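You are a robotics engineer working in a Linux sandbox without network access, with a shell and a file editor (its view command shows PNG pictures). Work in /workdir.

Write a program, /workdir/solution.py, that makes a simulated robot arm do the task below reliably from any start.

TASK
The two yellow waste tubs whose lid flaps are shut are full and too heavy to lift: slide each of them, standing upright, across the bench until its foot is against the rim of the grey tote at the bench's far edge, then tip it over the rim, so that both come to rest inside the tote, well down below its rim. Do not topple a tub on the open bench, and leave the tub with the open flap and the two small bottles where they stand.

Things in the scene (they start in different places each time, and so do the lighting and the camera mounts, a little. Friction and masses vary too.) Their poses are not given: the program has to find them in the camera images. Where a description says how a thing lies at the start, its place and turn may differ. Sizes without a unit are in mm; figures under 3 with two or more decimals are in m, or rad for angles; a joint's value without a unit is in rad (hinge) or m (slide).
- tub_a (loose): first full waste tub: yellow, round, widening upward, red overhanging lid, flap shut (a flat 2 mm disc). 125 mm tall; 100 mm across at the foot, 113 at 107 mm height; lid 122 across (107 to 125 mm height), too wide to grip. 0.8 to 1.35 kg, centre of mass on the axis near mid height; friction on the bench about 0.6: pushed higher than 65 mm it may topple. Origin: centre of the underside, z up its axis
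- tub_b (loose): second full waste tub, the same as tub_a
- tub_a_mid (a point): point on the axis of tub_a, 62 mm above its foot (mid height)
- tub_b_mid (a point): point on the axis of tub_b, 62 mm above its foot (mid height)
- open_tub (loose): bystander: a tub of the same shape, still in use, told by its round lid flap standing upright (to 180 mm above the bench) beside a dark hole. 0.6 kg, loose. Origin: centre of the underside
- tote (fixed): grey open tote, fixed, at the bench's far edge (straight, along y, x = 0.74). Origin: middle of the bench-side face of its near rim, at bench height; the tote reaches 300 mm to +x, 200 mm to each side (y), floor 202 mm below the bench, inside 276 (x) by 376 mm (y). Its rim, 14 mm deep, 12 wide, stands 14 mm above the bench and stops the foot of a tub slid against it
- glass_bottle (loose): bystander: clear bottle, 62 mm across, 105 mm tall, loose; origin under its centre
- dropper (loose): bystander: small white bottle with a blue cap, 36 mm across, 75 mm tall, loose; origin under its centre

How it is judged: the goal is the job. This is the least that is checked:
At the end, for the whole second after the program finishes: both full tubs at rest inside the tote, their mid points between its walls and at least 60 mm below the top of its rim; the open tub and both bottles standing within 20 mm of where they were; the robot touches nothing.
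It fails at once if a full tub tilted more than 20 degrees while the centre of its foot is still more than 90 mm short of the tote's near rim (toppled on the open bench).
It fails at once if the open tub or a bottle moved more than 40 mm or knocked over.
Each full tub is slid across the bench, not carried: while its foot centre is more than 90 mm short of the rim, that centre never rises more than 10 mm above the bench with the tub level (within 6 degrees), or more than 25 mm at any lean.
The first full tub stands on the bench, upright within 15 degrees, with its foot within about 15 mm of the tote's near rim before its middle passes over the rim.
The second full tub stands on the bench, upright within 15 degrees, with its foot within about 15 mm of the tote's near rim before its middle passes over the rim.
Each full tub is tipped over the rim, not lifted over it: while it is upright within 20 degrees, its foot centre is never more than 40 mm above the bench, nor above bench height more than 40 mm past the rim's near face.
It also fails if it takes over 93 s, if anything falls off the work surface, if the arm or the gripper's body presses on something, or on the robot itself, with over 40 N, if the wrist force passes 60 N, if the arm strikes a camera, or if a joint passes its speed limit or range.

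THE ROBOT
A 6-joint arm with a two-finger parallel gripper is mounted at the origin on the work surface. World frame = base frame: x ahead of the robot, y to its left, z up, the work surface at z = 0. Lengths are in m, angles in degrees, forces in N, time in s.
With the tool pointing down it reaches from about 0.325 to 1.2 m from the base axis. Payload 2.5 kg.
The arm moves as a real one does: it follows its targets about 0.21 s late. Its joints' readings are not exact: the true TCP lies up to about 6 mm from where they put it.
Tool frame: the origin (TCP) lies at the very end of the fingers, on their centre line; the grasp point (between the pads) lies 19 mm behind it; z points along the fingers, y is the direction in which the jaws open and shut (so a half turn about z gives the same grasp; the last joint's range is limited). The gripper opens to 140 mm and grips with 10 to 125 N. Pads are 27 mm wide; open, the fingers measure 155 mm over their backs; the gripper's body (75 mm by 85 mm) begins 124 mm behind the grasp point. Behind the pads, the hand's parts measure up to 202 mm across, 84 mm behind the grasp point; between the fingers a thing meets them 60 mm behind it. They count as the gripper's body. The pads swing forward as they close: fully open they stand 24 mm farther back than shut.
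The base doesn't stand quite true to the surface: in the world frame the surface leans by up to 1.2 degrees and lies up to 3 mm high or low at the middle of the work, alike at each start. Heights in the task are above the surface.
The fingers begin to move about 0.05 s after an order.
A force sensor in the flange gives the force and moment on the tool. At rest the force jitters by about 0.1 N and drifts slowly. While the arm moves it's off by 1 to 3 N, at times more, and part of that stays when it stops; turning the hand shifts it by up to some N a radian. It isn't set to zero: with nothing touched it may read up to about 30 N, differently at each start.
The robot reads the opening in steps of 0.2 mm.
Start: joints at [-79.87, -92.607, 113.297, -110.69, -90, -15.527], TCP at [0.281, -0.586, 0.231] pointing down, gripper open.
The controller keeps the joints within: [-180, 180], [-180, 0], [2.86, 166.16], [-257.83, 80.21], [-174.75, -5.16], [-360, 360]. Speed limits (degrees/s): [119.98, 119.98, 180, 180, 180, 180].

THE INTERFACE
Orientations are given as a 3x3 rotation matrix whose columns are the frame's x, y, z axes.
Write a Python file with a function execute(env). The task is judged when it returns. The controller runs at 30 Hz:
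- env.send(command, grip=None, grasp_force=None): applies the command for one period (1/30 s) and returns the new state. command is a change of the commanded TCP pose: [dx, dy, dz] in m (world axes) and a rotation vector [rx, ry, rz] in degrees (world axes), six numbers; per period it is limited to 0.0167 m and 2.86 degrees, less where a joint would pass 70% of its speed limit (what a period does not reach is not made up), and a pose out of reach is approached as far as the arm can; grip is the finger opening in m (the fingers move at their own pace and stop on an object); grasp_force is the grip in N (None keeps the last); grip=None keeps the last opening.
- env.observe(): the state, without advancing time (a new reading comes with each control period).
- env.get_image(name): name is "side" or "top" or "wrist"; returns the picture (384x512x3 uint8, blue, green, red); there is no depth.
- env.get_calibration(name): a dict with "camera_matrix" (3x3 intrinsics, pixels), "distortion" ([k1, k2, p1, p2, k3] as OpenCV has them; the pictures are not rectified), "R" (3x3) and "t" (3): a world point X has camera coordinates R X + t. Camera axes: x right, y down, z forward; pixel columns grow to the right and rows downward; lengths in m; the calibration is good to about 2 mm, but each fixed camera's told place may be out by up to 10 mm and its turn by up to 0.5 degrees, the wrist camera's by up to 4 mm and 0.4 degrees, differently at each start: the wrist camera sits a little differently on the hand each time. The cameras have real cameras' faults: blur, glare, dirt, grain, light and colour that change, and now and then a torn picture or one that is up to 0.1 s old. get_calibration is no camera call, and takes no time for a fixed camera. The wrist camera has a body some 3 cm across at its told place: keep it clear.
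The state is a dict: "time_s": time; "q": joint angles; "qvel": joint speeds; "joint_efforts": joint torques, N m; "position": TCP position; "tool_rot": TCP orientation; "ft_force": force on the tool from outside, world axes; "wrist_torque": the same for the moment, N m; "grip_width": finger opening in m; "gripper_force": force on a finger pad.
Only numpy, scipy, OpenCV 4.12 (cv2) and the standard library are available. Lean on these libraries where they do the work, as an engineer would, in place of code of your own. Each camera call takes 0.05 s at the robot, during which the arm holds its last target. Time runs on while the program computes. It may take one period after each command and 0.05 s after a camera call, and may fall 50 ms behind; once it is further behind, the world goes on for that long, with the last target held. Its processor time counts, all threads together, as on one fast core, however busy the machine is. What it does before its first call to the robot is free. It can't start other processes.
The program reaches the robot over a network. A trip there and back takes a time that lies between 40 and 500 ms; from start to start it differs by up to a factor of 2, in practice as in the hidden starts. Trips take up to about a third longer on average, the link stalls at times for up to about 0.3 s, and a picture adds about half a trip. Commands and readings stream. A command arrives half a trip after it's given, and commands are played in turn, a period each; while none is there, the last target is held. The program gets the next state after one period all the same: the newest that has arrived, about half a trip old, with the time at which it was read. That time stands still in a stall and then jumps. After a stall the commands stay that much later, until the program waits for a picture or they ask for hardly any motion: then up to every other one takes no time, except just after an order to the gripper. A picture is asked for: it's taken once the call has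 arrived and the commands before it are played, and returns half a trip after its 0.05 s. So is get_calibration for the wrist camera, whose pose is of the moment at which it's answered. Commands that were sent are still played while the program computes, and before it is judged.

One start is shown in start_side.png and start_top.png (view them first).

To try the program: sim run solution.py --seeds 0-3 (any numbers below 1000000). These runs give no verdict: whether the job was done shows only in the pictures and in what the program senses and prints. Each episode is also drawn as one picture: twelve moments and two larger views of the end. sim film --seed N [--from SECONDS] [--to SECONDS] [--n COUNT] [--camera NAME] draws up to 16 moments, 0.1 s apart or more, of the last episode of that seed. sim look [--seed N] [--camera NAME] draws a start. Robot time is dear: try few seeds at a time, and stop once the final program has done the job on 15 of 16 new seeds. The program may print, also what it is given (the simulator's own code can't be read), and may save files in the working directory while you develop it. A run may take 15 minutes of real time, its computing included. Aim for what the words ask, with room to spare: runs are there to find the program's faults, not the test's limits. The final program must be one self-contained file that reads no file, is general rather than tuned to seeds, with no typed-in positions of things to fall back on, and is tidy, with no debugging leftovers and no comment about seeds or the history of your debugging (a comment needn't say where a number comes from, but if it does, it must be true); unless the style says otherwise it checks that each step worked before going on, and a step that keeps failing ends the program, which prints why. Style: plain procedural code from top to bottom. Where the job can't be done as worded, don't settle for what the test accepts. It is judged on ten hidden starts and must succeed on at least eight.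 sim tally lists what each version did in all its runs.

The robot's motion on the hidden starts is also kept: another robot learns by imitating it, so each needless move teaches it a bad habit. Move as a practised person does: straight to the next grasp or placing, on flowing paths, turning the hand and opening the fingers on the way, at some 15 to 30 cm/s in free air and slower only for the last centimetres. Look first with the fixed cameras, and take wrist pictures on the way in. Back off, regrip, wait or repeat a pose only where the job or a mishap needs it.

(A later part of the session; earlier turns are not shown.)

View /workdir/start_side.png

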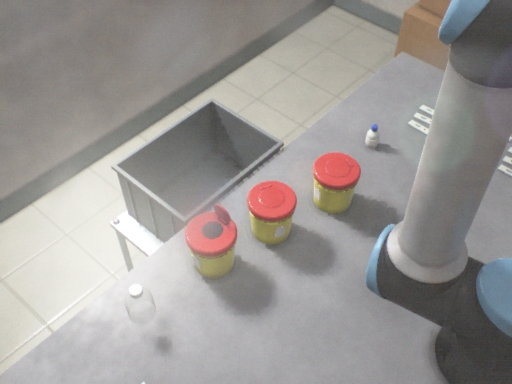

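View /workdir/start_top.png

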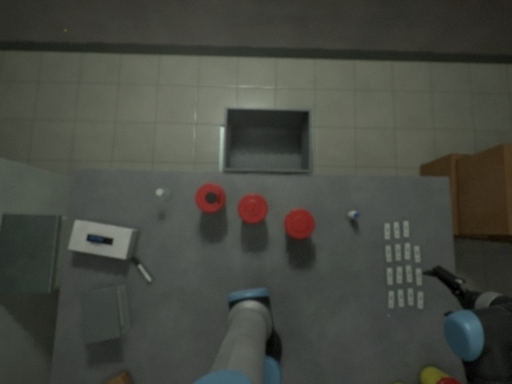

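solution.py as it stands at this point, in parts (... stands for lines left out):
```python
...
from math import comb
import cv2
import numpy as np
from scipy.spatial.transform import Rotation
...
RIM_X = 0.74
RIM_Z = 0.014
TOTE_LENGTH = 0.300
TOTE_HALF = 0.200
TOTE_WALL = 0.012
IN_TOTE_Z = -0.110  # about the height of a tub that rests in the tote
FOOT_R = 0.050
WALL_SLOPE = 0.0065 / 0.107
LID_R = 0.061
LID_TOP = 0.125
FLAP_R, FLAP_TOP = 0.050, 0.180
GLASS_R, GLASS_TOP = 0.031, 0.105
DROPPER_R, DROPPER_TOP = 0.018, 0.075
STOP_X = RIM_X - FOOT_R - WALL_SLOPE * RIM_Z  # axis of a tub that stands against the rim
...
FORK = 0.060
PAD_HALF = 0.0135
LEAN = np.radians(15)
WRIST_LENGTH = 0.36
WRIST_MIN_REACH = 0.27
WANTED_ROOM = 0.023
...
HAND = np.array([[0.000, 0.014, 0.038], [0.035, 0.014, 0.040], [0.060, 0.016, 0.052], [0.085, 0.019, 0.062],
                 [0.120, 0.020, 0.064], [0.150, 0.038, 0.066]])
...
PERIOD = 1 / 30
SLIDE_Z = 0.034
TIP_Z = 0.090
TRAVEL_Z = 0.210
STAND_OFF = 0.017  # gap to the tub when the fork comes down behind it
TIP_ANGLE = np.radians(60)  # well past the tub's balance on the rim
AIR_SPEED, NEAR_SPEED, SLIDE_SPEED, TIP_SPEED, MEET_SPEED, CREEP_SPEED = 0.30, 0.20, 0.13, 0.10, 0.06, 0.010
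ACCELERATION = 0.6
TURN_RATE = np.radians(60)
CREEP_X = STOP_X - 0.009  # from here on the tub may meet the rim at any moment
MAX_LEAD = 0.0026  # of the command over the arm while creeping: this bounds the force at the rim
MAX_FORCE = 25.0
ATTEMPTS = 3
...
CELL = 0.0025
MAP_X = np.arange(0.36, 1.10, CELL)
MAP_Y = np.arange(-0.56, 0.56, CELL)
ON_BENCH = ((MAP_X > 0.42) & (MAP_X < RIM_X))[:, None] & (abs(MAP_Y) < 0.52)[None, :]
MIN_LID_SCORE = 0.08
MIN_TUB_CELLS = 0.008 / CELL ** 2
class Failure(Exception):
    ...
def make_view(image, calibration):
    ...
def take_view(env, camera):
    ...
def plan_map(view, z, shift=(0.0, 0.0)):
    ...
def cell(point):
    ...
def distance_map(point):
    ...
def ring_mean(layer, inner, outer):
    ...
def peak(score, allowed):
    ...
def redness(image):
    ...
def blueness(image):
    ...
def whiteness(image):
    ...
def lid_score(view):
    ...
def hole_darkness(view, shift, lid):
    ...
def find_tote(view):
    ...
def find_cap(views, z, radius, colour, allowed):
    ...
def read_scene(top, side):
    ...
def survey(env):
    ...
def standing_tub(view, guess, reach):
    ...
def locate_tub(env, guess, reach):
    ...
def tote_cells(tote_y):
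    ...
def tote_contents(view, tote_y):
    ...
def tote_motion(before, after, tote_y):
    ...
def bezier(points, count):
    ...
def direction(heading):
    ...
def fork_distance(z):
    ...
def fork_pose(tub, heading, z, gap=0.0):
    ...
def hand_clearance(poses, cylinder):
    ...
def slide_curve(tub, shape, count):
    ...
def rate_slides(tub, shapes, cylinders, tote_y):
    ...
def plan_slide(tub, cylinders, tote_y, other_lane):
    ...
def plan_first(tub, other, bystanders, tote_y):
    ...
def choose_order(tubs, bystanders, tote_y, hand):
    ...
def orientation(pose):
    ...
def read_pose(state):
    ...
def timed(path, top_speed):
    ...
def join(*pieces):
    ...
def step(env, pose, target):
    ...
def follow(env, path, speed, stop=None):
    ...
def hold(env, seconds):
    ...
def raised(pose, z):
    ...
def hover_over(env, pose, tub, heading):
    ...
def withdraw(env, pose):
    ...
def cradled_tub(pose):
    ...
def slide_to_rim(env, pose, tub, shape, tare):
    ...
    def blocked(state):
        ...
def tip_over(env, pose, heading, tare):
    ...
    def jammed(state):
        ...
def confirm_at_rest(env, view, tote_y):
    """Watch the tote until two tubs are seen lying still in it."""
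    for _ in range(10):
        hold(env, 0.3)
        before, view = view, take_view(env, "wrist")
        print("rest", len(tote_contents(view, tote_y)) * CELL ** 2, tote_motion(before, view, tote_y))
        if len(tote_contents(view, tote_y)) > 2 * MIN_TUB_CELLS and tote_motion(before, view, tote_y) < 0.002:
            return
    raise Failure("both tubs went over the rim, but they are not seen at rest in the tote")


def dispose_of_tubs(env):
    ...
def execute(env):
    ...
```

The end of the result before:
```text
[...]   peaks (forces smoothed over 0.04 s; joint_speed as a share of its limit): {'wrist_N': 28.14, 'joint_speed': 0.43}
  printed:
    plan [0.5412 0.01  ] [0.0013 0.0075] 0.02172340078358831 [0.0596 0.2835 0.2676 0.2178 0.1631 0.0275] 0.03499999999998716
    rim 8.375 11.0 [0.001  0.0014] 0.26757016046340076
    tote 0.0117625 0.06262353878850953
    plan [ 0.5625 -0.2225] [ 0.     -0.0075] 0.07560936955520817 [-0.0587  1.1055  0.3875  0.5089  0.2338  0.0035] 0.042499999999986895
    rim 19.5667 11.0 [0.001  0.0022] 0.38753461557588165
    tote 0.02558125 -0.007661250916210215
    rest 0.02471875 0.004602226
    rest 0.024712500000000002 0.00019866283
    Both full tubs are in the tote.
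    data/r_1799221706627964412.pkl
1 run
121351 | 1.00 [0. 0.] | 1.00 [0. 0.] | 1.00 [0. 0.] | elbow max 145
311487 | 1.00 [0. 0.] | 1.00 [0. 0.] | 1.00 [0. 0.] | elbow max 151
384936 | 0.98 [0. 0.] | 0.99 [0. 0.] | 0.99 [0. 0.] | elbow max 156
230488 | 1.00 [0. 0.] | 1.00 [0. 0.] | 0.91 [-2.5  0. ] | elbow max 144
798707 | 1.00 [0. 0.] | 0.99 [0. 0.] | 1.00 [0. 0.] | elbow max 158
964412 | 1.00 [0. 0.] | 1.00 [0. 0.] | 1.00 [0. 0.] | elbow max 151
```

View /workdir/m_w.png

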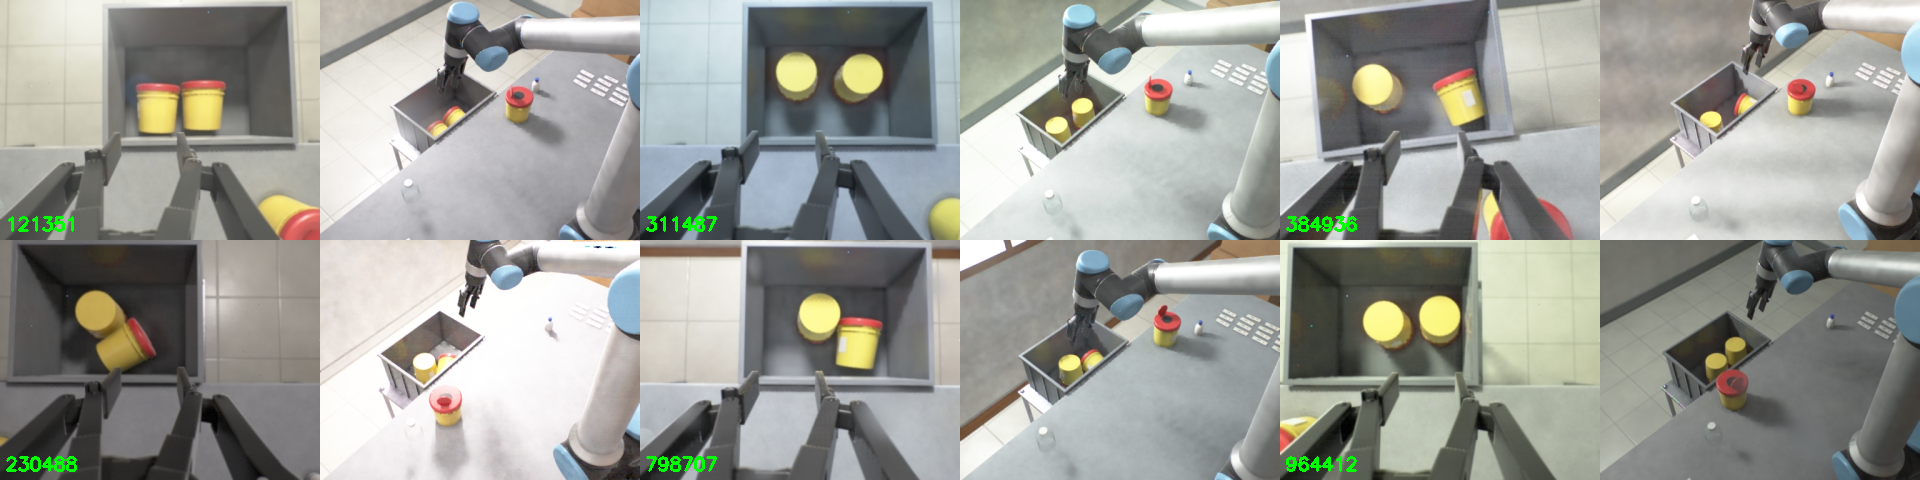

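```bash
cd /workdir; sed -i '/print("rim"/d; /print("plan"/d; /print("tote"/d; /print("rest"/d; s/tote_y) < 0.002:/tote_y) < 0.0012:/' solution.py
cat > fault.py <<'E'

_tip, _slide, _n = tip_over, slide_to_rim, [0, 0]
def tip_over(*a):
    global TIP_ANGLE
    _n[0] += 1
    TIP_ANGLE = np.radians(8 if _n[0] == 1 else 60)
    r = _tip(*a); print('tip', a[0].observe()['time_s'], r); return r
def slide_to_rim(*a):
    global MAX_FORCE
    _n[1] += 1
    MAX_FORCE = 5.0 if _n[1] == 3 else 25.0
    r = _slide(*a); MAX_FORCE = 25.0; print('slide', a[0].observe()['time_s'], a[2], a[3], r); return r
E
cat solution.py fault.py wrap.py > dev_fault.py; sim run dev_fault.py --seeds 9-9; sim film --seed 34 --from 8 --to 11 --n 16
```

```text
seed 9: ran (35.41 s, 0.43 s of it while the program computed)
  peaks (forces smoothed over 0.04 s; joint_speed as a share of its limit): {'wrist_N': 23.22, 'joint_speed': 0.34}
  printed:
    slide 7.4917 [ 0.5725 -0.1775] [-0.1117  0.6171  0.2799  0.6505  0.2221  0.0144] (array([ 0.6373, -0.1256,  0.034 ,  0.2799,  0.2618]), True)
    tip 9.4 (array([ 0.6545, -0.1111,  0.21  ,  0.0144,  0.2618]), True)
    Tub 1 still stands on the bench.
    slide 14.3667 [ 0.675 -0.115] [-0.1141  0.0364  0.0247  0.3788  0.6683  0.0051] (array([ 0.6344, -0.1179,  0.034 ,  0.0618,  0.2618]), True)
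    tip 17.0917 (array([ 0.7565, -0.1148,  0.21  ,  0.0051,  0.2618]), True)
    slide 21.5833 [0.4675 0.0525] [ 0.0516 -0.0041 -0.0038  0.1978  0.5902  0.0043] (array([ 0.4569,  0.0525,  0.034 , -0.0043,  0.2618]), False)
    Tub 2 still stands on the bench.
    slide 30.1167 [0.505 0.05 ] [ 0.0528 -0.0033  0.0177  0.4528  0.4912 -0.0067] (array([0.6336, 0.0518, 0.034 , 0.0177, 0.2618]), True)
    tip 32.85 (array([ 0.7559,  0.0532,  0.21  , -0.0067,  0.2618]), True)
    Both full tubs are in the tote.
    data/r_1799221751570947263.pkl
seed 9 drawn, picture: /workdir/pics/film_55_9.png
1 run
picture: /workdir/pics/part_1_34.png
```

View /workdir/pics/part_1_34.png

View /workdir/pics/film_55_9.png

```bash
cd /workdir; cat solution.py
```

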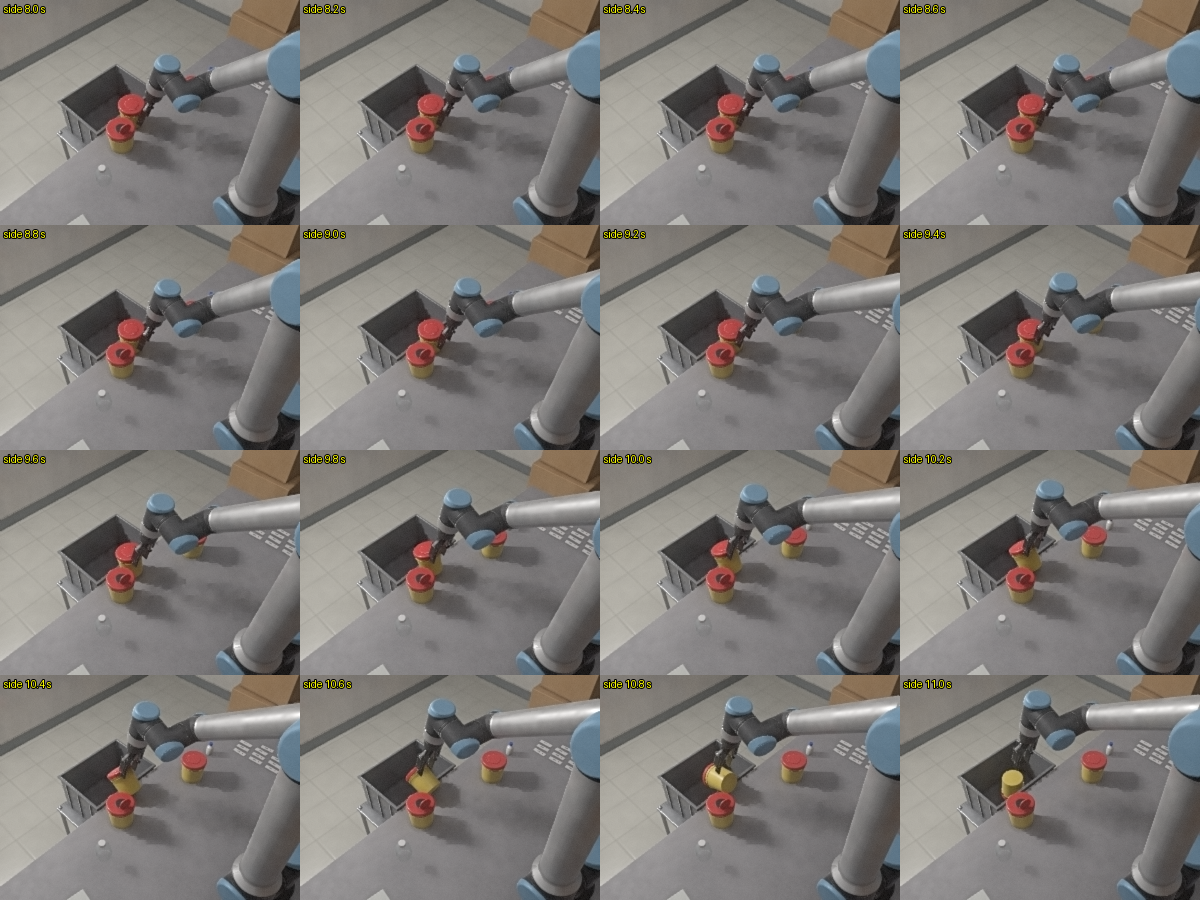

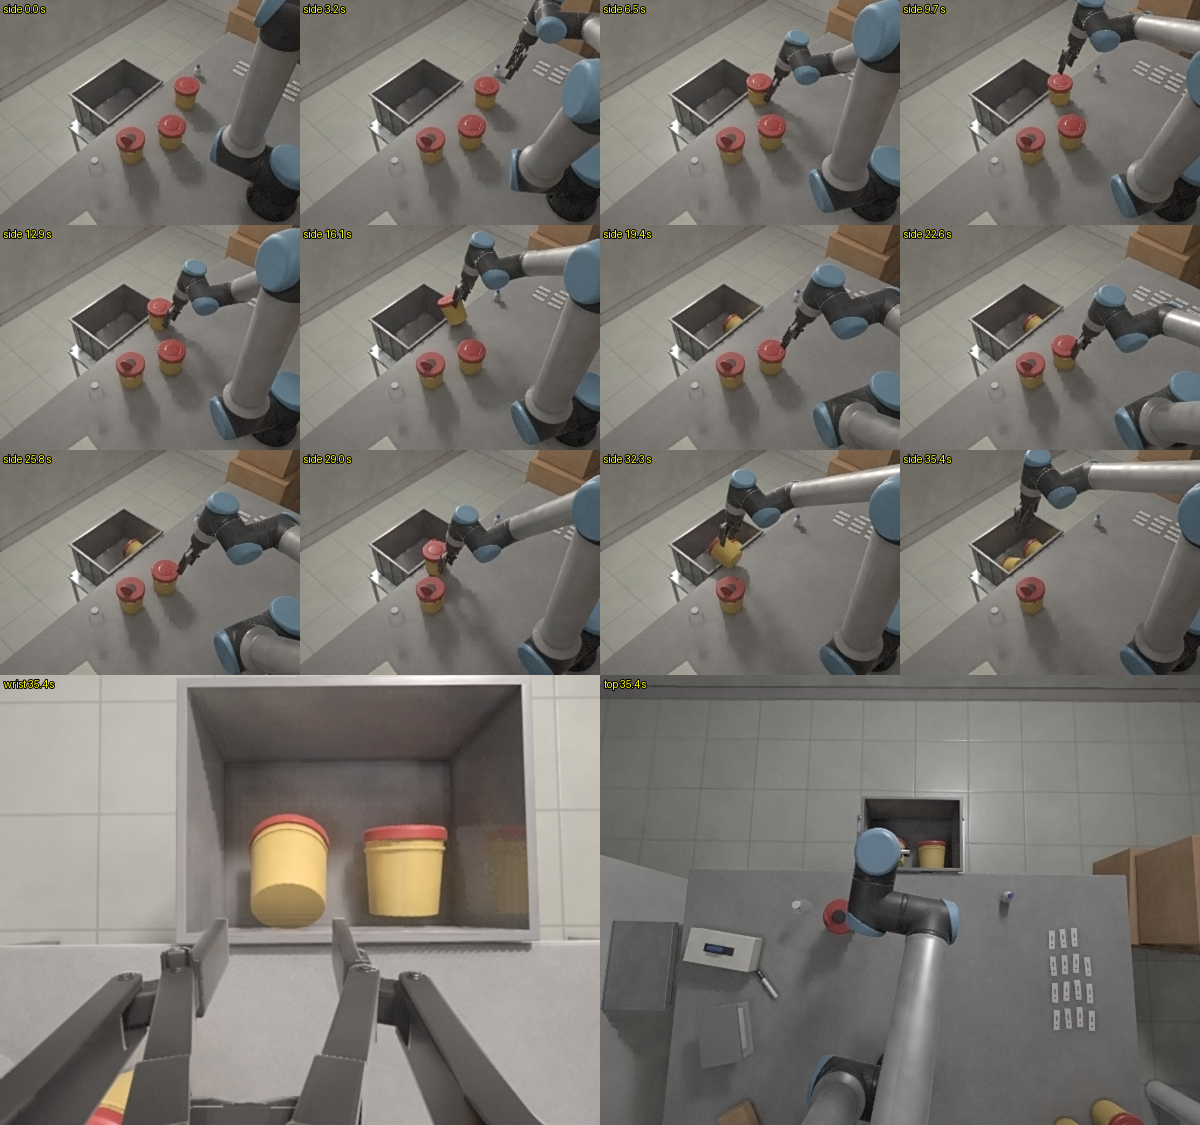

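```text
"""Slide the two full waste tubs to the tote's rim and tip them in.

The half-open fingers form a fork that cradles a tub low on its wall and steers it along a planned
curve until the rim stops it. The fork then rises to just under the lid and rolls the tub over the rim.

A hand pose is (x, y, z, heading, lean): the TCP, the direction in which the fork faces and the angle
by which the hand leans back from the vertical. Lengths are in m, angles in rad, forces in N.
"""
from math import comb

import cv2
import numpy as np
from scipy.spatial.transform import Rotation

# The scene
RIM_X = 0.74
RIM_Z = 0.014
TOTE_LENGTH = 0.300
TOTE_HALF = 0.200
TOTE_WALL = 0.012
IN_TOTE_Z = -0.110  # about the height of a tub that rests in the tote
FOOT_R = 0.050
WALL_SLOPE = 0.0065 / 0.107
LID_R = 0.061
LID_TOP = 0.125
FLAP_R, FLAP_TOP = 0.050, 0.180
GLASS_R, GLASS_TOP = 0.031, 0.105
DROPPER_R, DROPPER_TOP = 0.018, 0.075
STOP_X = RIM_X - FOOT_R - WALL_SLOPE * RIM_Z  # axis of a tub that stands against the rim

# The hand
FORK = 0.060
PAD_HALF = 0.0135
LEAN = np.radians(15)
WRIST_LENGTH = 0.36
WRIST_MIN_REACH = 0.27
WANTED_ROOM = 0.023
# Its cross-sections when opened to FORK: distance behind the TCP, half thickness, half width
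HAND = np.array([[0.000, 0.014, 0.038], [0.035, 0.014, 0.040], [0.060, 0.016, 0.052], [0.085, 0.019, 0.062],
                 [0.120, 0.020, 0.064], [0.150, 0.038, 0.066]])

# The motion
PERIOD = 1 / 30
SLIDE_Z = 0.034
TIP_Z = 0.090
TRAVEL_Z = 0.210
STAND_OFF = 0.017  # gap to the tub when the fork comes down behind it
TIP_ANGLE = np.radians(60)  # well past the tub's balance on the rim
AIR_SPEED, NEAR_SPEED, SLIDE_SPEED, TIP_SPEED, MEET_SPEED, CREEP_SPEED = 0.30, 0.20, 0.13, 0.10, 0.06, 0.010
ACCELERATION = 0.6
TURN_RATE = np.radians(60)
CREEP_X = STOP_X - 0.009  # from here on the tub may meet the rim at any moment
MAX_LEAD = 0.0026  # of the command over the arm while creeping: this bounds the force at the rim
MAX_FORCE = 25.0
ATTEMPTS = 3

# Plan-view maps of the bench and the tote
CELL = 0.0025
MAP_X = np.arange(0.36, 1.10, CELL)
MAP_Y = np.arange(-0.56, 0.56, CELL)
ON_BENCH = ((MAP_X > 0.42) & (MAP_X < RIM_X))[:, None] & (abs(MAP_Y) < 0.52)[None, :]
MIN_LID_SCORE = 0.08
MIN_TUB_CELLS = 0.008 / CELL ** 2


class Failure(Exception):
    """A step that cannot be completed."""


# ---------------------------------------------------------------- seeing

def make_view(image, calibration):
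    """An undistorted, white-balanced picture with its 3x4 projection matrix."""
    k = np.asarray(calibration["camera_matrix"])
    image = cv2.undistort(image, k, np.asarray(calibration["distortion"])).astype(np.float32)
    image /= np.median(image[::4, ::4], axis=(0, 1)) + 1.0
    return image, k @ np.column_stack([calibration["R"], calibration["t"]])


def take_view(env, camera):
    return make_view(env.get_image(camera), env.get_calibration(camera))


def plan_map(view, z, shift=(0.0, 0.0)):
    """The picture laid onto the level plane at height z: rows are MAP_X, columns MAP_Y."""
    image, projection = view
    grid = np.array([[0, CELL, MAP_X[0] + shift[0]], [CELL, 0, MAP_Y[0] + shift[1]], [0, 0, z], [0, 0, 1]])
    return cv2.warpPerspective(image, projection @ grid, (len(MAP_Y), len(MAP_X)),
                               flags=cv2.INTER_LINEAR | cv2.WARP_INVERSE_MAP, borderValue=(1, 1, 1))


def cell(point):
    return round((point[0] - MAP_X[0]) / CELL), round((point[1] - MAP_Y[0]) / CELL)


def distance_map(point):
    return np.hypot(MAP_X[:, None] - point[0], MAP_Y[None, :] - point[1])


def ring_mean(layer, inner, outer):
    """Mean of a map over a ring around each cell."""
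    steps = np.arange(-int(outer / CELL), int(outer / CELL) + 1) * CELL
    radius = np.hypot(*np.meshgrid(steps, steps))
    kernel = ((radius >= inner) & (radius <= outer)).astype(np.float32)
    return cv2.filter2D(layer, -1, kernel / kernel.sum())


def peak(score, allowed):
    """Place and value of the highest allowed cell of a map."""
    row, column = np.unravel_index(np.argmax(np.where(allowed, score, -np.inf)), score.shape)
    return np.array([MAP_X[row], MAP_Y[column]]), float(score[row, column])


def redness(image):
    blue, green, red = cv2.split(image)
    return np.maximum(red - np.maximum(green, blue), 0) / (red + green + 0.2)


def blueness(image):
    blue, green, red = cv2.split(image)
    return np.maximum(blue - np.maximum(green, red), -0.02) / (blue + green + 0.4)


def whiteness(image):
    return np.log(image.min(axis=2) + 0.3)


def lid_score(view):
    """How well each cell matches the centre of a standing tub's red lid."""
    red = redness(plan_map(view, LID_TOP - 0.004))
    return ring_mean(red, 0.040, LID_R - 0.001) - ring_mean(red, LID_R + 0.002, 0.075)


def hole_darkness(view, shift, lid):
    """How much darker the middle of a lid is than its edge, in the red channel."""
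    red = plan_map(view, LID_TOP, shift)[..., 2]
    radius = distance_map(lid)
    return 1 - np.percentile(red[radius < 0.025], 25) / np.median(red[(radius > 0.040) & (radius < 0.055)])


def find_tote(view):
    """The tote's origin as one camera sees it: the rim is a frame lighter than the inside."""
    grey = np.log(plan_map(view, RIM_Z).mean(axis=2) + 0.1)
    length, half, wall = (round(size / CELL) for size in (TOTE_LENGTH, TOTE_HALF, TOTE_WALL))
    ends = cv2.blur(np.clip(cv2.Sobel(grey, -1, 0, 1), -0.5, 0.5), (2 * half - 19, 1))
    sides = cv2.blur(np.clip(cv2.Sobel(grey, -1, 1, 0), -0.5, 0.5), (1, length - 19))
    sides = np.roll(sides, -length // 2, 0)
    score = (np.roll(ends, wall - length, 0) - np.roll(ends, -wall, 0)
             + np.roll(sides, wall - half, 1) - np.roll(sides, half - wall, 1))
    origin, strength = peak(score, (abs(MAP_X - RIM_X) < 0.03)[:, None] & (abs(MAP_Y) < 0.3)[None, :])
    if strength < 0.7:
        raise Failure("the tote is not in sight")
    return origin


def find_cap(views, z, radius, colour, allowed):
    """The round cap that stands out best from its background, preferably in both cameras."""
    reach = round((radius + 0.010) / CELL)
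    ring = cv2.circle(np.zeros((2 * reach + 1,) * 2, np.uint8), (reach, reach), reach, 1)
    score = 0
    for view, shift in views:
        layer = ring_mean(colour(plan_map(view, z, shift)), 0, 0.6 * radius)
        score += np.sqrt(cv2.GaussianBlur(np.maximum(layer - cv2.dilate(layer, ring), 0), (0, 0), 1.5))
    place, strength = peak(score, allowed)
    if strength < 0.12:
        raise Failure("a bottle is not in sight")
    return place


def read_scene(top, side):
    """The full tubs, the bystanders as upright cylinders (x, y, radius, height), and the tote's y."""
    score, allowed, lids = lid_score(top), ON_BENCH, []
    for _ in range(3):
        lid, strength = peak(score, allowed)
        if strength < MIN_LID_SCORE:
            raise Failure("fewer than three tubs are in sight")
        allowed = allowed & (distance_map(lid) > 1.8 * LID_R)
        lids.append(lid)

    # Each camera sees the scene a little shifted: match them on the lids, and anchor x on the rim.
    score, n = lid_score(side), 16
    match = sum(score[row - n:row + n + 1, column - n:column + n + 1] for row, column in map(cell, lids))
    apart = (np.array(np.unravel_index(np.argmax(match), match.shape)) - n) * CELL
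    tote_top, tote_side = find_tote(top), find_tote(side)
    shift = np.array([(tote_top[0] + tote_side[0] - apart[0]) / 2 - RIM_X, -apart[1] / 2])
    views = [(top, shift), (side, shift + apart)]
    lids = np.array(lids) - shift

    darkness = np.array([np.mean([hole_darkness(*view, lid) for view in views]) for lid in lids])
    order = np.argsort(darkness)
    if darkness[order[2]] - darkness[order[1]] < 0.12:
        raise Failure("the open tub cannot be told from the full ones")
    open_tub = lids[order[2]]

    free = ON_BENCH & np.all([distance_map(lid) > LID_R + 0.01 for lid in lids], axis=0)
    dropper = find_cap(views, DROPPER_TOP - 0.006, 0.009, blueness, free)
    glass = find_cap(views, GLASS_TOP, 0.015, whiteness, free & (distance_map(dropper) > 0.06))
    bystanders = np.array([[*open_tub, LID_R, LID_TOP], [*open_tub, FLAP_R, FLAP_TOP],
                           [*glass, GLASS_R, GLASS_TOP], [*dropper, DROPPER_R, DROPPER_TOP]])
    return lids[order[:2]], bystanders, tote_side[1] - apart[1] / 2


def survey(env):
    for _ in range(2 * ATTEMPTS):
        try:
            return read_scene(take_view(env, "top"), take_view(env, "side"))
        except Failure as failure:
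            reason = failure
    raise reason


def standing_tub(view, guess, reach):
    """The axis of a tub that stands within reach of the guess, or None."""
    place, strength = peak(lid_score(view), distance_map(guess) < reach)
    return place if strength > MIN_LID_SCORE else None


def locate_tub(env, guess, reach):
    for _ in range(ATTEMPTS):
        place = standing_tub(take_view(env, "wrist"), guess, reach)
        if place is not None:
            return place
    raise Failure("the wrist camera finds no standing tub where one should be")


def tote_cells(tote_y):
    return (abs(MAP_X - RIM_X - TOTE_LENGTH / 2) < TOTE_LENGTH / 2)[:, None] & (abs(MAP_Y - tote_y) < TOTE_HALF)


def tote_contents(view, tote_y):
    """The places of the map cells in the tote that are yellow or red rather than grey."""
    image = cv2.blur(plan_map(view, IN_TOTE_Z), (3, 3))
    inside = tote_cells(tote_y)
    blue, _, red = cv2.split(image / np.median(image[inside], axis=0))
    warmth = red - blue
    coloured = inside & (warmth > max(0.06, 0.25 * np.percentile(warmth[inside], 97)))
    rows, columns = np.nonzero(cv2.morphologyEx(coloured.astype(np.uint8), cv2.MORPH_OPEN, np.ones((11, 11))))
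    return np.column_stack([MAP_X[rows], MAP_Y[columns]])


def tote_motion(before, after, tote_y):
    """How far the most mobile tenth of the edges in the tote has moved between two views."""
    edges = []
    for view in (before, after):
        grey = np.log(plan_map(view, IN_TOTE_Z)[..., 1] + 0.1)
        detail = cv2.GaussianBlur(grey, (0, 0), 1) - cv2.GaussianBlur(grey, (0, 0), 3)
        edges.append(np.clip(128 + 500 * detail, 0, 255).astype(np.uint8))
    corners = cv2.goodFeaturesToTrack(edges[0], 30, 0.01, 5, mask=tote_cells(tote_y).astype(np.uint8), blockSize=9)
    if corners is None:
        return np.inf
    moved = cv2.calcOpticalFlowPyrLK(*edges, corners, None, maxLevel=1)[0]
    return CELL * np.percentile(np.linalg.norm(moved - corners, axis=-1), 90)


# ---------------------------------------------------------------- planning

def bezier(points, count):
    """Points along the Bezier curves whose control points run along the second-last axis."""
    points = np.asarray(points)
    degree, t = points.shape[-2] - 1, np.linspace(0, 1, count)
    return np.column_stack([comb(degree, i) * t ** i * (1 - t) ** (degree - i) for i in range(degree + 1)]) @ points


def direction(heading):
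    return np.stack([np.cos(heading), np.sin(heading)], axis=-1)


def fork_distance(z):
    """How far behind a tub's axis the TCP is when both fingertips touch its wall at height z."""
    return np.sqrt((FOOT_R + WALL_SLOPE * z) ** 2 - (FORK / 2) ** 2) + PAD_HALF * np.cos(LEAN)


def fork_pose(tub, heading, z, gap=0.0):
    """Hand poses with the fork a gap short of tubs at the given places."""
    xy = tub - np.asarray(fork_distance(z) + gap)[..., None] * direction(heading)
    return np.stack(np.broadcast_arrays(xy[..., 0], xy[..., 1], z, heading, LEAN), axis=-1)


def hand_clearance(poses, cylinder):
    """Distance from the hand at each pose to an upright cylinder."""
    x, y, radius, height = cylinder
    dx, dy, cos, sin = x - poses[..., 0], y - poses[..., 1], np.cos(poses[..., 3]), np.sin(poses[..., 3])
    ahead, aside = dx * cos + dy * sin, abs(dy * cos - dx * sin)
    least = np.inf
    for back, thickness, width in HAND:
        level = np.hypot(np.maximum(abs(ahead + back * np.sin(LEAN)) - thickness, 0),
                         np.maximum(aside - width, 0)) - radius
        above = poses[..., 2] + (back * np.cos(LEAN) - thickness * np.sin(LEAN) - height)
        least = np.minimum(least, np.where(above > 0, np.hypot(np.maximum(level, 0), above), level))
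    return least


def slide_curve(tub, shape, count):
    """Places and headings of a tub along slides of the given shapes.

    A shape is (lane at the rim, first heading, last heading, first handle, last handle, tipping heading),
    with the handles of the cubic curve as shares of the distance to go.
    """
    lane, first, last, first_handle, last_handle = np.moveaxis(shape, -1, 0)[:5]
    end = np.stack([np.full_like(lane, max(CREEP_X, tub[0] + 0.02)), lane], axis=-1)
    span = np.linalg.norm(end - tub, axis=-1)
    points = np.stack([np.broadcast_to(tub, end.shape), tub + (span * first_handle)[..., None] * direction(first),
                       end - (span * last_handle)[..., None] * direction(last), end], axis=-2)
    tangent = bezier(np.diff(points, axis=-2), count)
    return bezier(points, count), np.arctan2(tangent[..., 1], tangent[..., 0])


def rate_slides(tub, shapes, cylinders, tote_y):
    """Cost and least clearance of each slide: short, gently curved, square to the rim and clear of things."""
    lane, first, last, _, _, tipping = shapes.T
    places, headings = slide_curve(tub, shapes, 12)
    poses = np.concatenate([
        fork_pose(places[:, :1], headings[:, :1], SLIDE_Z, STAND_OFF),
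        fork_pose(places, headings, SLIDE_Z),
        fork_pose(places[:, -1:], tipping[:, None], TIP_Z - 0.02, 0.004)], axis=1).astype(np.float32)
    cost, least = 0, np.inf
    for cylinder in cylinders:
        gaps = np.linalg.norm(places - cylinder[:2], axis=-1) - LID_R - cylinder[2]
        gaps += np.maximum(WANTED_ROOM - gaps[:, :1], 0)  # a tub that starts close need only come no closer
        room = np.minimum(hand_clearance(poses, cylinder).min(axis=1), gaps.min(axis=1))
        cost += 1200 * np.maximum(WANTED_ROOM - room, 0) ** 2
        least = np.minimum(least, room)

    steps = np.linalg.norm(np.diff(places, axis=1), axis=-1)
    cost += steps.sum(axis=1) + 0.003 * (np.diff(headings, axis=1) ** 2 / (steps + 0.002)).sum(axis=1)
    cost += 0.01 * abs(first) + 0.08 * last ** 2 + 0.8 * tipping ** 2
    near_wall = abs(lane - tote_y) - 0.090
    wrist = poses[..., :2] - WRIST_LENGTH * np.sin(LEAN) * direction(poses[..., 3])
    near_base = WRIST_MIN_REACH - np.linalg.norm(wrist, axis=-1).min(axis=1)
    near_edge = (places[..., 0] - places[:, -1:, 0] + np.minimum(abs(places[..., 1] - lane[:, None]) / 6, 0.015)).max(axis=1)
    cost += 200 * np.maximum(near_wall, 0) ** 2 + 20 * np.maximum(near_base, 0) + 20 * np.maximum(near_edge, 0)
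    return cost, least


def plan_slide(tub, cylinders, tote_y, other_lane):
    """The best slide for one tub, away from the other tub's lane: (cost, clearance, shape)."""
    low = np.array([tote_y - 0.12, -1.8, -0.8, 0.15, 0.15, -0.5])
    high = np.array([tote_y + 0.12, 1.8, 0.8, 0.9, 0.9, 0.5])
    random = np.random.default_rng(0)
    shapes = random.uniform(low, high, (900, 6))
    for spread in (0.15, 0.10, 0.06, 0.04, 0.02, 0.01, 0.0):
        cost, room = rate_slides(tub, shapes, cylinders, tote_y)
        cost += 40 * np.maximum(0.17 - abs(shapes[:, 0] - other_lane), 0) ** 2
        best = np.argsort(cost)[:10]
        result = cost[best[0]], room[best[0]], shapes[best[0]]
        jitter = random.normal(0, spread, (250, 6)) * (high - low)
        shapes = np.vstack([shapes[best], np.clip(np.repeat(shapes[best], 25, axis=0) + jitter, low, high)])
    return result


def plan_first(tub, other, bystanders, tote_y):
    """The slide of a tub while the other still stands on the bench; the other's side of the tote is kept free."""
    kept_lane = tote_y + np.sign(other[1] - tub[1]) * 0.09
    return plan_slide(tub, np.vstack([bystanders, [*other, LID_R, LID_TOP]]), tote_y, kept_lane)


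def choose_order(tubs, bystanders, tote_y, hand):
    """The tubs in the order that gives the better slides and the shorter way for the hand."""
    costs = []
    for first, second in (tubs, tubs[::-1]):
        cost, _, shape = plan_first(first, second, bystanders, tote_y)
        costs.append(cost + plan_slide(second, bystanders, tote_y, shape[0])[0] + 0.15 * np.linalg.norm(first - hand))
    return tubs if costs[0] <= costs[1] else tubs[::-1]


# ---------------------------------------------------------------- moving

def orientation(pose):
    """The tool frame of a hand pose; its x axis, on the camera's side, faces the tub."""
    return Rotation.from_euler("ZYX", [pose[3], -pose[4], np.pi])


def read_pose(state):
    heading, pitch, _ = Rotation.from_matrix(state["tool_rot"]).as_euler("ZYX")
    return np.array([*state["position"], heading, -pitch])


def timed(path, top_speed):
    """One pose per period along a dense path, from rest to rest, within the limits of speed and acceleration."""
    change = np.diff(path, axis=0)
    shift, turn = np.linalg.norm(change[:, :3], axis=1), np.linalg.norm(change[:, 3:], axis=1)
    length = np.hypot(shift, 0.1 * turn) + 1e-7
    limit = length / np.maximum(np.maximum(shift / np.broadcast_to(top_speed, len(path))[1:], turn / TURN_RATE), 1e-6)
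    bend = np.linalg.norm(np.diff(change[:, :3] / length[:, None], axis=0), axis=1) / length[1:]
    corner = np.sqrt(ACCELERATION / (bend + 1e-6))
    speed = np.concatenate([[0], np.minimum(np.minimum(limit[1:], limit[:-1]), corner), [0]])
    for i in range(len(length)):
        speed[i + 1] = min(speed[i + 1], np.sqrt(speed[i] ** 2 + 2 * ACCELERATION * length[i]))
    for i in reversed(range(len(length))):
        speed[i] = min(speed[i], np.sqrt(speed[i + 1] ** 2 + 2 * ACCELERATION * length[i]))
    times = np.concatenate([[0], np.cumsum(2 * length / (speed[1:] + speed[:-1]))])
    ticks = np.arange(PERIOD, times[-1] + PERIOD, PERIOD)
    return np.column_stack([np.interp(ticks, times, column) for column in path.T])


def join(*pieces):
    """Paths that follow on from each other, as one."""
    return np.vstack([pieces[0]] + [piece[1:] for piece in pieces[1:]])


def step(env, pose, target):
    turn = (orientation(target) * orientation(pose).inv()).as_rotvec(degrees=True)
    return env.send(np.concatenate([target[:3] - pose[:3], turn]), grip=FORK, grasp_force=100)


def follow(env, path, speed, stop=None):
    """Run along a path until stop(state) holds; returns the last commanded pose and whether it stopped early."""
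    pose = path[0]
    for target in timed(path, speed):
        state, pose = step(env, pose, target), target
        if stop and stop(state):
            return pose, True
    return pose, False


def hold(env, seconds):
    for _ in range(round(seconds / PERIOD)):
        state = env.send(np.zeros(6))
    return state


def raised(pose, z):
    return np.array([pose[0], pose[1], z, pose[3], pose[4]])


def hover_over(env, pose, tub, heading):
    """Travel above everything to just behind a tub; returns the pose and the unloaded force reading there."""
    hover = raised(fork_pose(tub, heading, SLIDE_Z, STAND_OFF + 0.02), TRAVEL_Z)
    follow(env, bezier([pose, hover], 80), AIR_SPEED)
    return hover, hold(env, 0.2)["ft_force"]


def withdraw(env, pose):
    """After a mishap, draw the fork back and up; returns the pose at which the arm has settled."""
    back = pose - 0.015 * np.array([*direction(pose[3]), 0, 0, 0])
    follow(env, bezier([pose, back, back, raised(back, TRAVEL_Z)], 40), NEAR_SPEED)
    return read_pose(hold(env, 1.0))


def cradled_tub(pose):
    """Where a tub stands that sits in the low fork."""
    return pose[..., :2] + fork_distance(SLIDE_Z) * direction(pose[..., 3])


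def slide_to_rim(env, pose, tub, shape, tare):
    """Come down behind a tub and slide it along its curve; returns the pose and whether the rim stopped it."""
    places, headings = slide_curve(tub, shape, 80)
    behind, near, touch = (fork_pose(tub, headings[0], SLIDE_Z, gap) for gap in (STAND_OFF, 0.005, 0.0))
    drop = join(bezier([pose, raised(behind, 0.06)], 40), bezier([raised(behind, 0.06), behind, near], 20),
                bezier([near, touch], 5))
    path = join(drop, fork_pose(places, headings, SLIDE_Z))
    speed = np.full(len(path), SLIDE_SPEED)
    speed[:len(drop)] = np.where(drop[:, 2] > SLIDE_Z + 0.004, NEAR_SPEED, MEET_SPEED)
    short_of_rim = (cradled_tub(path)[:, 0] < CREEP_X + 1e-4) | (path[:, 2] > SLIDE_Z + 0.004)
    loads = []

    def blocked(state):
        loads.append((tare - state["ft_force"])[:2] @ direction(read_pose(state)[3]))
        return np.linalg.norm(state["ft_force"] - tare) > MAX_FORCE

    pose, stopped = follow(env, path[short_of_rim], speed[short_of_rim], blocked)
    if stopped:
        return pose, False

    # The rim is hard and the arm answers late, so feel for it with the command never far ahead of the arm.
    rim_load = np.clip(np.percentile(loads, 90) + 5, 11, 18)
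    forward = np.array([*direction(pose[3] / 2), 0, 0, 0])
    state = env.observe()
    deadline = state["time_s"] + 8
    while cradled_tub(pose)[0] < STOP_X + 0.015 and state["time_s"] < deadline:
        lead = (pose - read_pose(state)) @ forward
        if (tare - state["ft_force"])[:2] @ forward[:2] > rim_load:
            step(env, pose, pose - lead * forward)
            return pose - lead * forward, True
        target = pose + np.clip(MAX_LEAD - lead, 0, CREEP_SPEED * PERIOD) * forward
        state, pose = step(env, pose, target), target
    return pose, False


def tip_over(env, pose, heading, tare):
    """Ease off, rise to under the lid and carry the tub's back wall round the rim's edge.

    Returns the pose and whether the move ran through without a jam.
    """
    tub = cradled_tub(pose)
    eased = fork_pose(tub, pose[3], SLIDE_Z + 0.004, 0.008)
    touch = fork_pose(tub, heading, TIP_Z)
    rise = bezier([pose, eased, eased, fork_pose(tub, heading, TIP_Z - 0.010, 0.018),
                   fork_pose(tub, heading, TIP_Z, 0.014), touch], 40)
    behind, above = fork_distance(TIP_Z) - PAD_HALF + RIM_X - STOP_X, TIP_Z - RIM_Z
    angle = np.linspace(0, TIP_ANGLE, 40)
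    roll = np.tile(touch, (len(angle), 1))
    roll[:, 0] += behind * (1 - np.cos(angle)) + above * np.sin(angle)
    roll[:, 2] += behind * np.sin(angle) + above * (np.cos(angle) - 1)
    ahead = roll[-1] + [0.012, 0, 0, 0, 0]
    leave = bezier([roll[-1], ahead, raised(ahead, TRAVEL_Z)], 20)
    speed = np.repeat([SLIDE_SPEED, TIP_SPEED, NEAR_SPEED], [len(rise), len(roll) - 1, len(leave) - 1])

    def jammed(state):
        return state["position"][2] > TIP_Z - 0.02 and np.linalg.norm(state["ft_force"] - tare) > MAX_FORCE

    pose, stopped = follow(env, join(rise, roll, leave), speed, jammed)
    return pose, not stopped


# ---------------------------------------------------------------- the job

def confirm_at_rest(env, view, tote_y):
    """Watch the tote until two tubs are seen lying still in it."""
    for _ in range(10):
        hold(env, 0.3)
        before, view = view, take_view(env, "wrist")
        if len(tote_contents(view, tote_y)) > 2 * MIN_TUB_CELLS and tote_motion(before, view, tote_y) < 0.0012:
            return
    raise Failure("both tubs went over the rim, but they are not seen at rest in the tote")


def dispose_of_tubs(env):
    tubs, bystanders, tote_y = survey(env)
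    pose = read_pose(env.observe())
    tubs = choose_order(tubs, bystanders, tote_y, pose[:2])
    taken_lane = None
    for index in range(2):
        for _ in range(ATTEMPTS):
            if taken_lane is None:
                _, room, shape = plan_first(tubs[0], tubs[1], bystanders, tote_y)
            else:
                _, room, shape = plan_slide(tubs[1], bystanders, tote_y, taken_lane)
            if room < -0.005:
                raise Failure("there is no way to slide a tub to the tote without pushing a bystander")

            # The wrist camera corrects the fixed cameras' error, which is common to the whole scene.
            pose, tare = hover_over(env, pose, tubs[index], shape[1])
            error = locate_tub(env, tubs[index], 0.035) - tubs[index]
            tubs += error
            bystanders[:, :2] += error
            tote_y += error[1]
            shape[0] += error[1]

            pose, at_rim = slide_to_rim(env, pose, tubs[index], shape, tare)
            place, tipped = cradled_tub(pose), False
            if at_rim:
                pose, tipped = tip_over(env, pose, shape[5], tare)
            if not tipped:
                pose = withdraw(env, pose)

            hold(env, 0.2)
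            view = take_view(env, "wrist")
            place = standing_tub(view, place, 0.07) if at_rim else locate_tub(env, place, 0.09)
            if place is None:
                break
            print(f"Tub {index + 1} still stands on the bench.")
            tubs[index] = place
        else:
            raise Failure(f"tub {index + 1} did not go over the rim in {ATTEMPTS} attempts")
        contents = tote_contents(view, tote_y)
        taken_lane = contents[:, 1].mean() if len(contents) > MIN_TUB_CELLS else shape[0]
    confirm_at_rest(env, view, tote_y)


def execute(env):
    try:
        dispose_of_tubs(env)
        print("Both full tubs are in the tote.")
    except Failure as failure:
        print(f"Stopped: {failure}.")
```

```bash
cd /workdir; python - <<'E'
s=open('solution.py').read()
s=s.replace('''FORK = 0.060
''','''FORK = 0.060  # finger opening
''').replace('''LEAN = np.radians(15)
WRIST_LENGTH = 0.36
WRIST_MIN_REACH = 0.27
WANTED_ROOM = 0.023
# Its cross-sections''','''LEAN = np.radians(15)  # keeps the knuckles clear of the overhanging lid
WRIST_LENGTH = 0.36
WRIST_MIN_REACH = 0.27  # nearer to the base the elbow comes close to its limit
# The hand's cross-sections''')
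s=s.replace("STAND_OFF = 0.017","WANTED_ROOM = 0.023  # between anything that moves and anything that must stay\nSTAND_OFF = 0.017")
s=s.replace('''    near_edge = (places[..., 0] - places[:, -1:, 0] + np.minimum(abs(places[..., 1] - lane[:, None]) / 6, 0.015)).max(axis=1)
''','''    edge_margin = np.minimum(abs(places[..., 1] - lane[:, None]) / 6, 0.015)
    near_edge = (places[..., 0] + edge_margin - places[:, -1:, 0]).max(axis=1)
''')
s=s.replace('''    """The best slide for one tub, away from the other tub's lane: (cost, clearance, shape)."""''','''    """The best slide for one tub, away from the other's lane, by a narrowing search: (cost, clearance, shape)."""''')
open('solution.py','w').write(s)
E
sim run solution.py --seeds 1000-1007
cat > fin.py <<'E'
import sys,glob,cv2,numpy as np
M=[]
for s in range(int(sys.argv[1]),int(sys.argv[2])+1):
    f=cv2.imread(sorted(glob.glob(f'pics/film_*_{s}.png'))[-1])
    a,b=f[:225,:300],f[450:675,900:]
    w=cv2.resize(f[675:,:600],(400,300),interpolation=cv2.INTER_AREA); cv2.putText(w,str(s),(5,290),0,.7,(0,255,0),2)
    d=np.clip(cv2.absdiff(a,b).astype(int)*3,0,255).astype('u1')
    M.append(np.hstack([w]+[cv2.resize(x[30:,40:270],(300,300),interpolation=cv2.INTER_CUBIC) for x in (b,d)]))
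cv2.imwrite('m_w.png',np.vstack([np.hstack(M[i:i+2]) for i in range(0,len(M),2)]))
E
python fin.py 1000 1007
```

View /workdir/m_w.png

```text
seed 1000: ran (24.22 s, 0.33 s of it while the program computed)
  peaks (forces smoothed over 0.04 s; joint_speed as a share of its limit): {'wrist_N': 25.29, 'joint_speed': 0.42}
  printed:
    Both full tubs are in the tote.
seed 1001: ran (25.12 s, 0.34 s of it while the program computed)
  peaks (forces smoothed over 0.04 s; joint_speed as a share of its limit): {'wrist_N': 21.71, 'joint_speed': 0.41}
  printed:
    Both full tubs are in the tote.
seed 1002: ran (24.07 s, 0.32 s of it while the program computed)
  peaks (forces smoothed over 0.04 s; joint_speed as a share of its limit): {'wrist_N': 22.12, 'joint_speed': 0.41}
  printed:
    Both full tubs are in the tote.
seed 1003: ran (24.76 s, 0.34 s of it while the program computed)
  peaks (forces smoothed over 0.04 s; joint_speed as a share of its limit): {'wrist_N': 24.34, 'joint_speed': 0.43}
  printed:
    Both full tubs are in the tote.
seed 1004: ran (23.9 s, 0.34 s of it while the program computed)
  peaks (forces smoothed over 0.04 s; joint_speed as a share of its limit): {'wrist_N': 25.36, 'joint_speed': 0.33}
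  printed:
    Both full tubs are in the tote.
seed 1005: ran (24.34 s, 0.33 s of it while the program computed)
  peaks (forces smoothed over 0.04 s; joint_speed as a share of its limit): {'wrist_N': 23.02, 'joint_speed': 0.51}
  printed:
    Both full tubs are in the tote.
seed 1006: ran (25.37 s, 0.34 s of it while the program computed)
  peaks (forces smoothed over 0.04 s; joint_speed as a share of its limit): {'wrist_N': 21.7, 'joint_speed': 0.39}
  printed:
    Both full tubs are in the tote.
seed 1007: ran (23.87 s, 0.33 s of it while the program computed)
  peaks (forces smoothed over 0.04 s; joint_speed as a share of its limit): {'wrist_N': 21.57, 'joint_speed': 0.41}
  printed:
    Both full tubs are in the tote.
seed 1000 drawn, picture: /workdir/pics/film_63_1000.png
seed 1001 drawn, picture: /workdir/pics/film_63_1001.png
seed 1002 drawn, picture: /workdir/pics/film_63_1002.png
seed 1003 drawn, picture: /workdir/pics/film_63_1003.png
seed 1004 drawn, picture: /workdir/pics/film_63_1004.png
seed 1005 drawn, picture: /workdir/pics/film_63_1005.png
seed 1006 drawn, picture: /workdir/pics/film_63_1006.png
seed 1007 drawn, picture: /workdir/pics/film_63_1007.png
8 run
```

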